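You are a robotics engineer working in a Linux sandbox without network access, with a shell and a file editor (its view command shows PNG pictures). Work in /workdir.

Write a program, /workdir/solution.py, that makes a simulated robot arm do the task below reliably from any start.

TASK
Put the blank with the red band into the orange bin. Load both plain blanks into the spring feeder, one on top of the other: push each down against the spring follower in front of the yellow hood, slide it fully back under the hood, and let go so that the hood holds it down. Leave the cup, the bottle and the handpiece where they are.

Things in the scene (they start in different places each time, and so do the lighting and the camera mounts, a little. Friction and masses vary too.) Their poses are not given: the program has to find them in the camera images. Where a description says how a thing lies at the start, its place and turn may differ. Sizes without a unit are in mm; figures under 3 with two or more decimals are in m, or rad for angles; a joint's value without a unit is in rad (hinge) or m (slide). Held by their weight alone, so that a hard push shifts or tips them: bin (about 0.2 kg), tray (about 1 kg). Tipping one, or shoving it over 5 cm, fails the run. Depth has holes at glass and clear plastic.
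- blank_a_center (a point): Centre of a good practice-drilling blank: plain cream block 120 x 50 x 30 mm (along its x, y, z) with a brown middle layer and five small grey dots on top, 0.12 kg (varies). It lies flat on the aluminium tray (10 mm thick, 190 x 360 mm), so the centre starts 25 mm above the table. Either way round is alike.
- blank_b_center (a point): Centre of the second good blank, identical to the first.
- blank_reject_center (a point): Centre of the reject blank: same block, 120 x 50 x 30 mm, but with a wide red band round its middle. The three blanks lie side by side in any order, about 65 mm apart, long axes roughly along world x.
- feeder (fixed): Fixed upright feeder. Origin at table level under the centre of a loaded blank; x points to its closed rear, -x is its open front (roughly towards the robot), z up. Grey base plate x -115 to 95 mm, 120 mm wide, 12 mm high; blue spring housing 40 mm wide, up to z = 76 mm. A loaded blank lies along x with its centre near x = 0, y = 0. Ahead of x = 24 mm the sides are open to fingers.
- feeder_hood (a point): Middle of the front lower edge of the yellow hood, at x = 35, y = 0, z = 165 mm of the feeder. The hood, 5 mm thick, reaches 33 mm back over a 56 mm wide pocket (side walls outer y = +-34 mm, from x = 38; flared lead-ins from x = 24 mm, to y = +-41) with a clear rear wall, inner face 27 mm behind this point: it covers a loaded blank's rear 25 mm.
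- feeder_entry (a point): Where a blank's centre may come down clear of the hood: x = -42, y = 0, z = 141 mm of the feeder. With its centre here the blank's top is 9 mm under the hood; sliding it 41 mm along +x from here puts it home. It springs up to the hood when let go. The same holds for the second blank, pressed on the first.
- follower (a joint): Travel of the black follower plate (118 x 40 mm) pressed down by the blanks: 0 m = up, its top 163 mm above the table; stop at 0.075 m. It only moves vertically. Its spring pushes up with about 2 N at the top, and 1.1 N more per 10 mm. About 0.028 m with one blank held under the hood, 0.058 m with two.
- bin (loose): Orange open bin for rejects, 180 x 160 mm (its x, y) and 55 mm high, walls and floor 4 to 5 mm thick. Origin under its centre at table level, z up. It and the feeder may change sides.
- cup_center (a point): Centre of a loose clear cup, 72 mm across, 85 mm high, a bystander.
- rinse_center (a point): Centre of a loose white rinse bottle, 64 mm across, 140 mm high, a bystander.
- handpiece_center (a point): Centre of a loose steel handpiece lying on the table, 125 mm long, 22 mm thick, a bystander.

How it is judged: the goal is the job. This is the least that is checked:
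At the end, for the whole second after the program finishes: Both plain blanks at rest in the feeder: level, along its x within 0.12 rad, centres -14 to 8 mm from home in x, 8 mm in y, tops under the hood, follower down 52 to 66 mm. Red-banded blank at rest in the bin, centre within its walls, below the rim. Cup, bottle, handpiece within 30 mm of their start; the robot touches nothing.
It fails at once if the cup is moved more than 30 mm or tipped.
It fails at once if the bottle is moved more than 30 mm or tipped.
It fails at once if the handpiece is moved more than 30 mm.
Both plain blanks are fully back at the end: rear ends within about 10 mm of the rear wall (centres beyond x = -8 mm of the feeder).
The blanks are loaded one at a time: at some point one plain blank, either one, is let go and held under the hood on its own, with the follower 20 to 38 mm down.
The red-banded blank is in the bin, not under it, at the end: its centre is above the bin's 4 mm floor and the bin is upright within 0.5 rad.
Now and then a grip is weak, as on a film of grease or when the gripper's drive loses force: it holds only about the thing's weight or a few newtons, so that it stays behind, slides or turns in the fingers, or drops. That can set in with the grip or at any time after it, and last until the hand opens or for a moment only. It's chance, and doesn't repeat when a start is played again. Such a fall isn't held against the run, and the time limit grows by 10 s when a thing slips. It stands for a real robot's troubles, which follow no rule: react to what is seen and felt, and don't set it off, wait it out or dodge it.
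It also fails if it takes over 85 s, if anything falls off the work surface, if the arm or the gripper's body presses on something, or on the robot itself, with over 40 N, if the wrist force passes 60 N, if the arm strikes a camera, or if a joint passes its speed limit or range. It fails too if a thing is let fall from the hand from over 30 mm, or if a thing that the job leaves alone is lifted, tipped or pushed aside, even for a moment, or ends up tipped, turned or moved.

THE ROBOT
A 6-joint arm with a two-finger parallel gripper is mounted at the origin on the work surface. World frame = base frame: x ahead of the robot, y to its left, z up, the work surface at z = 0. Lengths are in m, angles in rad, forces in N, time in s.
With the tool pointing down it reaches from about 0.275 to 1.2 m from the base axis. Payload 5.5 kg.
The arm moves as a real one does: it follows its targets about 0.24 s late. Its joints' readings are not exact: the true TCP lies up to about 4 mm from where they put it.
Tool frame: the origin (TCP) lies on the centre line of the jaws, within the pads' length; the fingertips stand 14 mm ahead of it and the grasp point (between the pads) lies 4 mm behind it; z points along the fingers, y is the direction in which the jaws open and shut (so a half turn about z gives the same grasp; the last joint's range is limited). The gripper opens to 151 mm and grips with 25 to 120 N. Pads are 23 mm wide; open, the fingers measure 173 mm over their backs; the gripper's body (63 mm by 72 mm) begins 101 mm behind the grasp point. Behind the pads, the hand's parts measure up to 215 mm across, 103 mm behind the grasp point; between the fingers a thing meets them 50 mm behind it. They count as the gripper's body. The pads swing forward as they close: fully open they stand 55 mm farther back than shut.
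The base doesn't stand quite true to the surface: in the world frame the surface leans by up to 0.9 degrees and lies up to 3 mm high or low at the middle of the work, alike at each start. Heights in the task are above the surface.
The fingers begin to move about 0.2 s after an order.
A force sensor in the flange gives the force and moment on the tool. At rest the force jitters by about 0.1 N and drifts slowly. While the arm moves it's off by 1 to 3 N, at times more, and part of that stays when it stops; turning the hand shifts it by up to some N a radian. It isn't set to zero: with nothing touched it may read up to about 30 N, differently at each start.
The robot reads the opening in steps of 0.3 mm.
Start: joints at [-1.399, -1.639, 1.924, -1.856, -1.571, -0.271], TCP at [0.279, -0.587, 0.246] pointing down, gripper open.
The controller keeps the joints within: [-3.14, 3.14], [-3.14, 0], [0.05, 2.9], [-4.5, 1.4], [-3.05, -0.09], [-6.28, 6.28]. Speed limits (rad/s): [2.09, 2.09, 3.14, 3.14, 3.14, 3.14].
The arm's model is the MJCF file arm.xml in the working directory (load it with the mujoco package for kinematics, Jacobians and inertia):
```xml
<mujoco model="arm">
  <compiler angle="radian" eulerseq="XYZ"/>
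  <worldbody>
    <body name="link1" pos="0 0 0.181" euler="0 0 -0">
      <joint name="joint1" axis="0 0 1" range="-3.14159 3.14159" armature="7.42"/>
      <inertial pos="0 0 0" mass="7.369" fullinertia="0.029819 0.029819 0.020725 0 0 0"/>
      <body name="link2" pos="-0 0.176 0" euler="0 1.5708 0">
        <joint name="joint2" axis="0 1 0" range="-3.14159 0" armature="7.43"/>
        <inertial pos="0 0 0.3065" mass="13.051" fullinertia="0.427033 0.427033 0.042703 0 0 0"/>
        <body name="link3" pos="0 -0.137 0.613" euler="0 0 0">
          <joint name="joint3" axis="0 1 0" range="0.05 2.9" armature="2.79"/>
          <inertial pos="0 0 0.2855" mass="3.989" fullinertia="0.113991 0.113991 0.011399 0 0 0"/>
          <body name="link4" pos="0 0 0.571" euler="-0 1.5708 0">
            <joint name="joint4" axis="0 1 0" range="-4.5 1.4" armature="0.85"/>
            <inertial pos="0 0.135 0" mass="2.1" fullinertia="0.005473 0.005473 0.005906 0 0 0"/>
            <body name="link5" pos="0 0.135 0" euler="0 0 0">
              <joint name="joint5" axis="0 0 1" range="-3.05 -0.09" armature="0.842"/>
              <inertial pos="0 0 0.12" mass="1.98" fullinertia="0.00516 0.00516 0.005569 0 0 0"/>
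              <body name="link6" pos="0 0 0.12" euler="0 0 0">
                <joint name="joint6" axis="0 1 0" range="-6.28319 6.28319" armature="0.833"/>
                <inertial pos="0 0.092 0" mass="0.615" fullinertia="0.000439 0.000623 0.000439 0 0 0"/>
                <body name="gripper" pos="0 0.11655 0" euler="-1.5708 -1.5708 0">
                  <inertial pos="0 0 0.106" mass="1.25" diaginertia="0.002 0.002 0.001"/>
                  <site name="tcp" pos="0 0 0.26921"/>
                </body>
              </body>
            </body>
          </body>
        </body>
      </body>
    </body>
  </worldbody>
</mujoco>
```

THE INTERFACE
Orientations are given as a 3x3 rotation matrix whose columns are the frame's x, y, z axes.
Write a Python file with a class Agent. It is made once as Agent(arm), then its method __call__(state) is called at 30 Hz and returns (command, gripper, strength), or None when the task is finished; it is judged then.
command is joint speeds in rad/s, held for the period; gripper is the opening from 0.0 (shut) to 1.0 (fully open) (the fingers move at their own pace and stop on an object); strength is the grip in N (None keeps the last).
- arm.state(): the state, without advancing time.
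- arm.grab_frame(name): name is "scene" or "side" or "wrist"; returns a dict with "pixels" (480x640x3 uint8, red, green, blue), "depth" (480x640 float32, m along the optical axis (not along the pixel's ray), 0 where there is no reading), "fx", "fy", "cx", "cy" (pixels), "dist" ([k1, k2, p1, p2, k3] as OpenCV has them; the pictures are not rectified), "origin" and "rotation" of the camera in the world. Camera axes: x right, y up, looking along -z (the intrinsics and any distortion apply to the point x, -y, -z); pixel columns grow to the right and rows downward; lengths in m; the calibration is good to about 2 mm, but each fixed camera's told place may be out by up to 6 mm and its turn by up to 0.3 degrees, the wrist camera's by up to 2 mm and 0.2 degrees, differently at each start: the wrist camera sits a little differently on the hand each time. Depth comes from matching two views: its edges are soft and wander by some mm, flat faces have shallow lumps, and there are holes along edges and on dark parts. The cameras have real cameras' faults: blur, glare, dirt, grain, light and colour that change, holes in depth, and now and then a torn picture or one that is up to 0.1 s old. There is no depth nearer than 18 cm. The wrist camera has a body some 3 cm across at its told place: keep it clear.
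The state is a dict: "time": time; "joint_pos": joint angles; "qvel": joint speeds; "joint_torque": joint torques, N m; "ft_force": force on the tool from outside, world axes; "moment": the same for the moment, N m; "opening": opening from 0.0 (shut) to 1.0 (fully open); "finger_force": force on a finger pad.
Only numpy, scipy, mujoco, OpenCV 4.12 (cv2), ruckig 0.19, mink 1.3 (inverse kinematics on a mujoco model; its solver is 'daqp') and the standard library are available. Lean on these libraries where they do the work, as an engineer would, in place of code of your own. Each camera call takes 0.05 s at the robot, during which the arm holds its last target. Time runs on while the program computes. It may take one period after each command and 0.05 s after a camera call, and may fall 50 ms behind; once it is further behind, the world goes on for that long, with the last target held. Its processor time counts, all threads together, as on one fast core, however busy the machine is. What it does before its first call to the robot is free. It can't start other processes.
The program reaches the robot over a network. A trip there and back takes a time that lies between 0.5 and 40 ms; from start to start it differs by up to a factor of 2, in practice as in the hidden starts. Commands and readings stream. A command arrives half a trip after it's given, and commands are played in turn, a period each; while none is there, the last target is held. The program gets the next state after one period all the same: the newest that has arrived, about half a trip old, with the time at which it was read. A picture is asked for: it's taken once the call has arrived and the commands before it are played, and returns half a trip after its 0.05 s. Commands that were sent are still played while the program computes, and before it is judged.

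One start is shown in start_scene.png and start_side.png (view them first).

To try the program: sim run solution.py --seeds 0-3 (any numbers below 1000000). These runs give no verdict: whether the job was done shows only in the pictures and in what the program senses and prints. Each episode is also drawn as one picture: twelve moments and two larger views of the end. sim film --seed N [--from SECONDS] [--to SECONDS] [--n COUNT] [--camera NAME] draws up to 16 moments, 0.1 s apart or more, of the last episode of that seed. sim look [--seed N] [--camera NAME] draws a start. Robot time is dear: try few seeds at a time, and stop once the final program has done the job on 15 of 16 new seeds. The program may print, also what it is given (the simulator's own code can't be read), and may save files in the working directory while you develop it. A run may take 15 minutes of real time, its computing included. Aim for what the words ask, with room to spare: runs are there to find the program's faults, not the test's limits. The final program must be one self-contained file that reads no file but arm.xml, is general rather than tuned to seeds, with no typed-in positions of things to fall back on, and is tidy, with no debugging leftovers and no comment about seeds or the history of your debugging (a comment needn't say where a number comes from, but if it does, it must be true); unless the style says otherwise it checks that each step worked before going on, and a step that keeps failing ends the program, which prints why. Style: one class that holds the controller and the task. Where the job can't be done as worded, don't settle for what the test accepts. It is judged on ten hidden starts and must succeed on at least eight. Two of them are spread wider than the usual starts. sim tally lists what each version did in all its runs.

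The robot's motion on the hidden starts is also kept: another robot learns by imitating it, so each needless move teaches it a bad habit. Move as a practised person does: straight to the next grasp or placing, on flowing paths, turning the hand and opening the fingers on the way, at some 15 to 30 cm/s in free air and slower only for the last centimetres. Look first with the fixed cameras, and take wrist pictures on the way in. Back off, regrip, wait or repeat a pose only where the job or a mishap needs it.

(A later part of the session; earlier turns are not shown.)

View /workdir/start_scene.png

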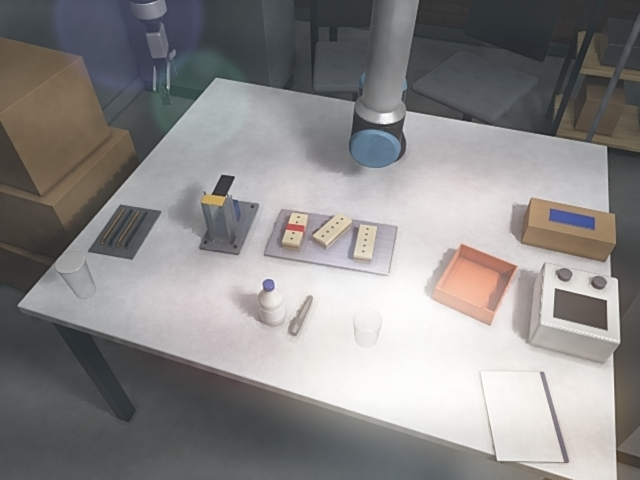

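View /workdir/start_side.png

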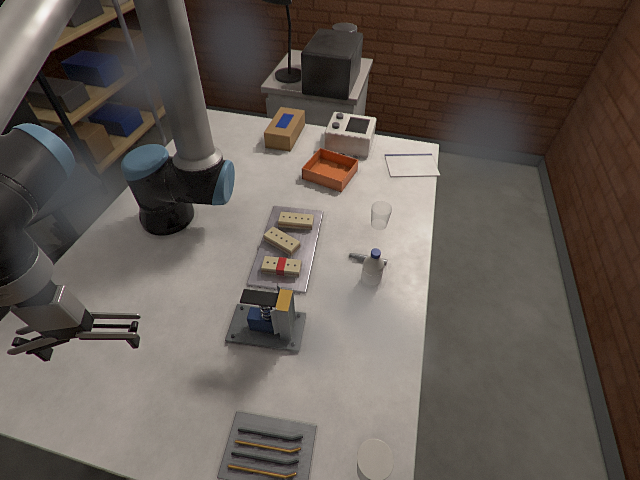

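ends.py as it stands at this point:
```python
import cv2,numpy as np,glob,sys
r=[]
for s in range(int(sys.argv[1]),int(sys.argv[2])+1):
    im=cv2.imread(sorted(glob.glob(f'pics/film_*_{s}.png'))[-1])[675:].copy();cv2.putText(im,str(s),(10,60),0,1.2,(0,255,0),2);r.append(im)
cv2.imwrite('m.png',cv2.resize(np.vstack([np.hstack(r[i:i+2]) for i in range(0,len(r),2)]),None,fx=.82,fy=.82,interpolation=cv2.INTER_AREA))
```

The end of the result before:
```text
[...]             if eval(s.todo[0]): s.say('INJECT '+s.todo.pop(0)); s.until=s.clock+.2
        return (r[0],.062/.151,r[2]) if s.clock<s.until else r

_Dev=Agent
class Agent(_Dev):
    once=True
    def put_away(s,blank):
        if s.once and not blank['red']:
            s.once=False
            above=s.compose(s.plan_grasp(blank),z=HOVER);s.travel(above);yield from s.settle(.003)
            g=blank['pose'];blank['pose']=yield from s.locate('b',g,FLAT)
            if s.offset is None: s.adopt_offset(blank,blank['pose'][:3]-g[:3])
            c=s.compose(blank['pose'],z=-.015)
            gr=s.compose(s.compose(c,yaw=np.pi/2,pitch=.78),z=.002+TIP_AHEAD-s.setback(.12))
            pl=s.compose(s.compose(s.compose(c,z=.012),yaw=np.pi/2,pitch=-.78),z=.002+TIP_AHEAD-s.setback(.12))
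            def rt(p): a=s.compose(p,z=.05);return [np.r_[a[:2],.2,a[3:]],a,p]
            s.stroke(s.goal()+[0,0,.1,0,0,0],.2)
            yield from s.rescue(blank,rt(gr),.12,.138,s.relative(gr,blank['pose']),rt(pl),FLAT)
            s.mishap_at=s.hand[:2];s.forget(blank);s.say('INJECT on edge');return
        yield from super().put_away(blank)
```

```bash
cd /workdir && cat solution.py devtail.py edge.py > e1.py && sim run e1.py --seeds 5
```

```text
seed 5: ran (58.92 s, 0.85 s of it while the program computed)
  peaks (forces smoothed over 0.04 s; joint_speed as a share of its limit): {'wrist_N': 18.17, 'joint_speed': 0.54}
  printed:
    /workdir/data/r328628431
     16.1 s: INJECT on edge
     19.5 s: faces at [ 0.49  -0.096  0.037]: 2 (frame 10)
     19.5 s: rescue red=False (0.12, 0.03, 0.05) [494.0, -91.0, 55.0, -18.0, 0.0, -0.0] infeeder [-71. 221.] -> w=0.12 o=0.138 grip=[-11.0, -0.0, 22.0, -90.0, 0.0, 45.0] onward=True
     40.3 s: left plain at [-0.3, -0.2, 165.1, -0.2, -0.1, -0.1]
     47.9 s: left red at [-0.1, -0.2, 34.2, -0.1, 0.1, -0.5]
     57.0 s: left plain at [-0.3, -0.5, 165.3, -0.0, -0.1, -0.1]
     57.0 s: done: the reject is in the bin and both plain blanks are in the feeder
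seed 5 drawn, picture: /workdir/pics/film_84_5.png
1 run
```

```bash
cd /workdir && md5sum solution.py && sim run solution.py --seeds 216-223 | grep -v drawn && python ends.py 216 223
```

```text
dc723f78fd1ff5df1d81421b858591e8  solution.py
seed 216: ran (30.22 s, 0.57 s of it while the program computed)
  peaks (forces smoothed over 0.04 s; joint_speed as a share of its limit): {'wrist_N': 8.18, 'joint_speed': 0.24}
  printed:
     28.3 s: done: the reject is in the bin and both plain blanks are in the feeder
seed 217: ran (30.97 s, 0.62 s of it while the program computed)
  peaks (forces smoothed over 0.04 s; joint_speed as a share of its limit): {'wrist_N': 10.8, 'joint_speed': 0.28}
  printed:
     29.1 s: done: the reject is in the bin and both plain blanks are in the feeder
seed 218: ran (31.3 s, 0.59 s of it while the program computed)
  peaks (forces smoothed over 0.04 s; joint_speed as a share of its limit): {'wrist_N': 9.41, 'joint_speed': 0.28}
  printed:
     29.4 s: done: the reject is in the bin and both plain blanks are in the feeder
seed 219: ran (31.26 s, 0.58 s of it while the program computed)
  peaks (forces smoothed over 0.04 s; joint_speed as a share of its limit): {'wrist_N': 10.06, 'joint_speed': 0.22}
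  printed:
     29.4 s: done: the reject is in the bin and both plain blanks are in the feeder
seed 220: ran (30.48 s, 0.57 s of it while the program computed)
  peaks (forces smoothed over 0.04 s; joint_speed as a share of its limit): {'wrist_N': 8.36, 'joint_speed': 0.23}
  printed:
     28.6 s: done: the reject is in the bin and both plain blanks are in the feeder
seed 221: ran (30.54 s, 0.57 s of it while the program computed)
  peaks (forces smoothed over 0.04 s; joint_speed as a share of its limit): {'wrist_N': 9.14, 'joint_speed': 0.24}
  printed:
     28.7 s: done: the reject is in the bin and both plain blanks are in the feeder
seed 222: ran (30.5 s, 0.55 s of it while the program computed)
  peaks (forces smoothed over 0.04 s; joint_speed as a share of its limit): {'wrist_N': 9.18, 'joint_speed': 0.27}
  printed:
     28.6 s: done: the reject is in the bin and both plain blanks are in the feeder
seed 223: ran (34.37 s, 0.57 s of it while the program computed)
  peaks (forces smoothed over 0.04 s; joint_speed as a share of its limit): {'wrist_N': 7.85, 'joint_speed': 0.23}
  printed:
     29.8 s: the blank has shifted 5 mm in the fingers
     32.0 s: done: the reject is in the bin and both plain blanks are in the feeder
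8 run
```

View /workdir/m.png

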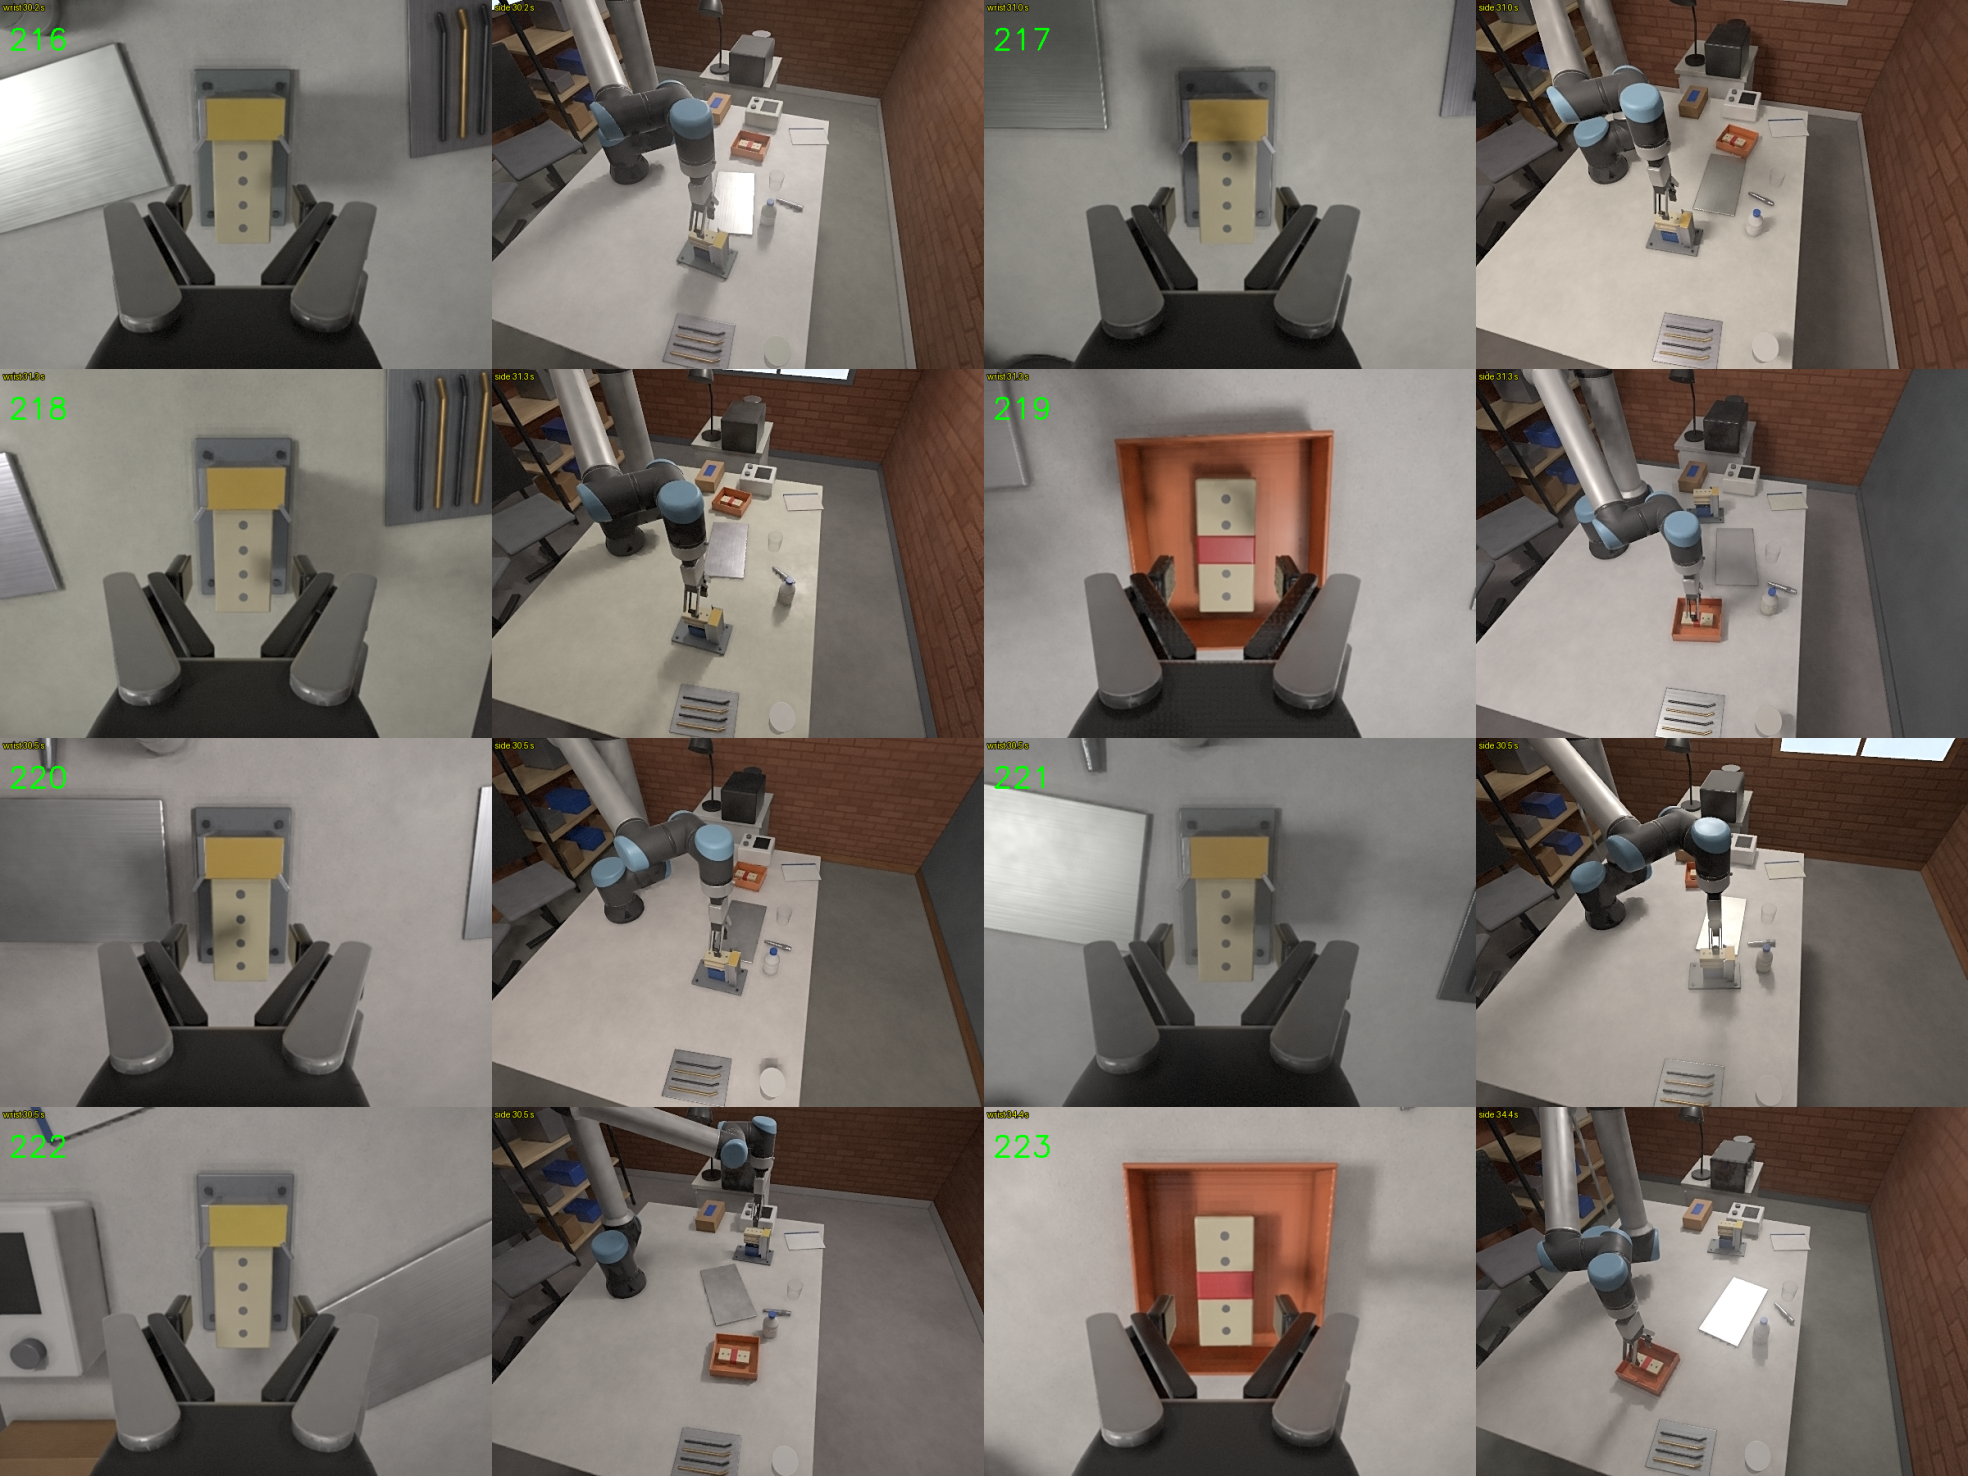

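```bash
cd /workdir && sim run solution.py --seeds 224-231 | grep -v drawn && python ends.py 224 231
```

```text
seed 224: ran (29.47 s, 0.53 s of it while the program computed)
  peaks (forces smoothed over 0.04 s; joint_speed as a share of its limit): {'wrist_N': 10.16, 'joint_speed': 0.27}
  printed:
     27.6 s: done: the reject is in the bin and both plain blanks are in the feeder
seed 225: ran (33.45 s, 0.55 s of it while the program computed)
  peaks (forces smoothed over 0.04 s; joint_speed as a share of its limit): {'wrist_N': 9.95, 'joint_speed': 0.28}
  printed:
      7.7 s: the blank has shifted 6 mm in the fingers
     31.6 s: done: the reject is in the bin and both plain blanks are in the feeder
seed 226: ran (32.37 s, 0.56 s of it while the program computed)
  peaks (forces smoothed over 0.04 s; joint_speed as a share of its limit): {'wrist_N': 10.83, 'joint_speed': 0.47}
  printed:
     23.0 s: the grip has gone weak
     30.5 s: done: the reject is in the bin and both plain blanks are in the feeder
seed 227: ran (30.97 s, 0.55 s of it while the program computed)
  peaks (forces smoothed over 0.04 s; joint_speed as a share of its limit): {'wrist_N': 10.06, 'joint_speed': 0.24}
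  printed:
     29.1 s: done: the reject is in the bin and both plain blanks are in the feeder
seed 228: ran (31.37 s, 0.59 s of it while the program computed)
  peaks (forces smoothed over 0.04 s; joint_speed as a share of its limit): {'wrist_N': 10.67, 'joint_speed': 0.28}
  printed:
     29.5 s: done: the reject is in the bin and both plain blanks are in the feeder
seed 229: ran (36.05 s, 0.59 s of it while the program computed)
  peaks (forces smoothed over 0.04 s; joint_speed as a share of its limit): {'wrist_N': 10.13, 'joint_speed': 0.26}
  printed:
     27.9 s: the blank has shifted 8 mm in the fingers
     34.2 s: done: the reject is in the bin and both plain blanks are in the feeder
seed 230: ran (30.62 s, 0.58 s of it while the program computed)
  peaks (forces smoothed over 0.04 s; joint_speed as a share of its limit): {'wrist_N': 8.96, 'joint_speed': 0.29}
  printed:
     28.7 s: done: the reject is in the bin and both plain blanks are in the feeder
seed 231: ran (30.18 s, 0.55 s of it while the program computed)
  peaks (forces smoothed over 0.04 s; joint_speed as a share of its limit): {'wrist_N': 9.95, 'joint_speed': 0.24}
  printed:
     28.3 s: done: the reject is in the bin and both plain blanks are in the feeder
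8 run
```

View /workdir/m.png

```bash
cd /workdir && md5sum solution.py; awk 'length>120' solution.py | wc -l; grep -n -i "seed\|open(\|pickle" solution.py; sim tally | tail -40; sim film --seed 229 --from 26 --to 35 --n 16 --camera wrist
```

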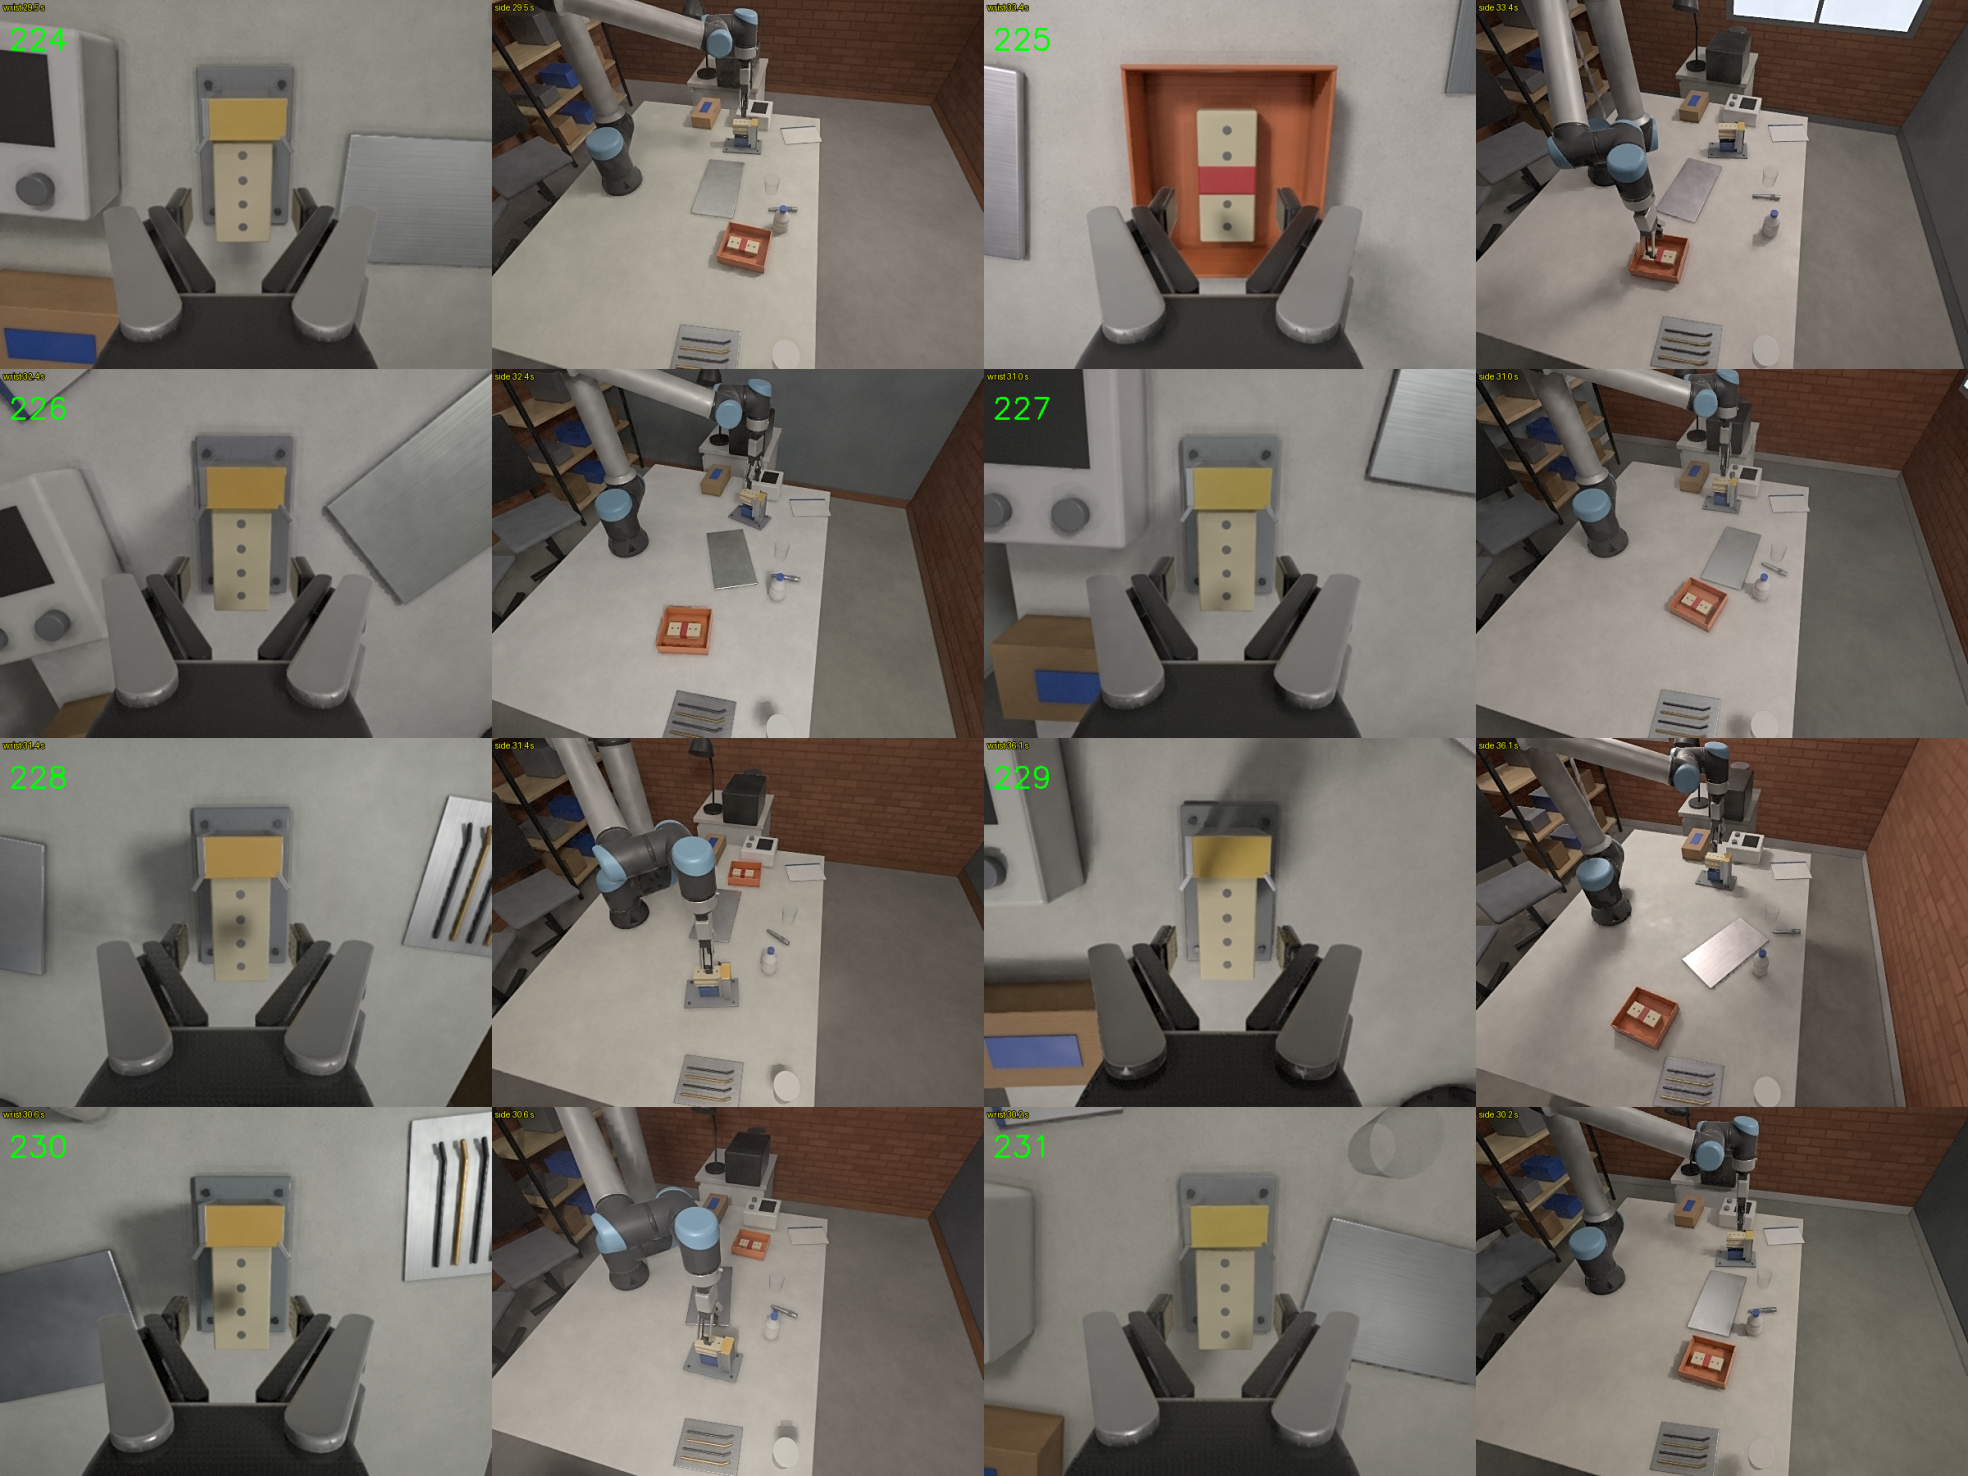

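```text
dc723f78fd1ff5df1d81421b858591e8  solution.py
0
versions 1-11: 29 runs
version 12, i2.py: 1 runs, on seeds 3; peak wrist force 12 N, highest fall 17 mm, largest shift of a thing to be left alone 0 mm
version 13, i1.py: 1 runs, on seeds 10; peak wrist force 11 N, highest fall 128 mm, largest shift of a thing to be left alone 0 mm
version 14, i3.py: 1 runs, on seeds 12; peak wrist force 9 N, highest fall 108 mm, largest shift of a thing to be left alone 3 mm
version 15, i2.py: 1 runs, on seeds 5; peak wrist force 61 N, highest fall 0 mm, largest shift of a thing to be left alone 0 mm
version 16, i1.py: 2 runs, on seeds 13-14; peak wrist force 28 N, highest fall 115 mm, largest shift of a thing to be left alone 0 mm
version 17, sv.py: 30 runs, on seeds 100-129; peak wrist force 0 N, highest fall 0 mm, largest shift of a thing to be left alone 0 mm
version 18, i2.py: 1 runs, on seeds 5; peak wrist force 38 N, highest fall 1 mm, largest shift of a thing to be left alone 0 mm
version 19, solution.py: 8 runs, on seeds 200-207; peak wrist force 10 N, highest fall 1 mm, largest shift of a thing to be left alone 0 mm
version 20, dev.py: 1 runs, on seeds 203; peak wrist force 8 N, highest fall 0 mm, largest shift of a thing to be left alone 0 mm
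version 21, solution.py: 8 runs, on seeds 208-215; peak wrist force 32 N, highest fall 1 mm, largest shift of a thing to be left alone 0 mm
version 22, e1.py: 1 runs, on seeds 5; peak wrist force 18 N, highest fall 1 mm, largest shift of a thing to be left alone 0 mm
version 23, solution.py as it stands: 16 runs, on seeds 216-231; peak wrist force 11 N, highest fall 2 mm, largest shift of a thing to be left alone 0 mm
picture: /workdir/pics/part_9_229.png
```

View /workdir/pics/part_9_229.png

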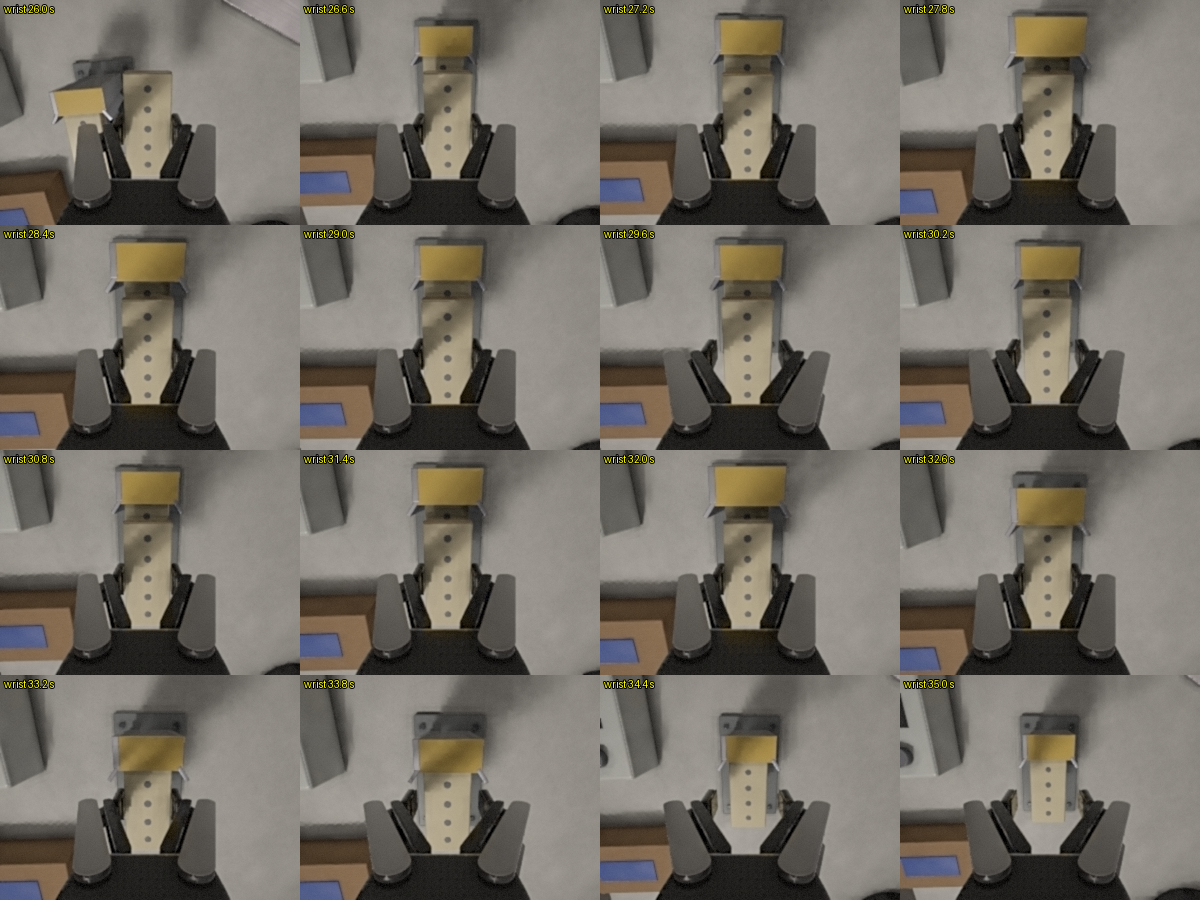

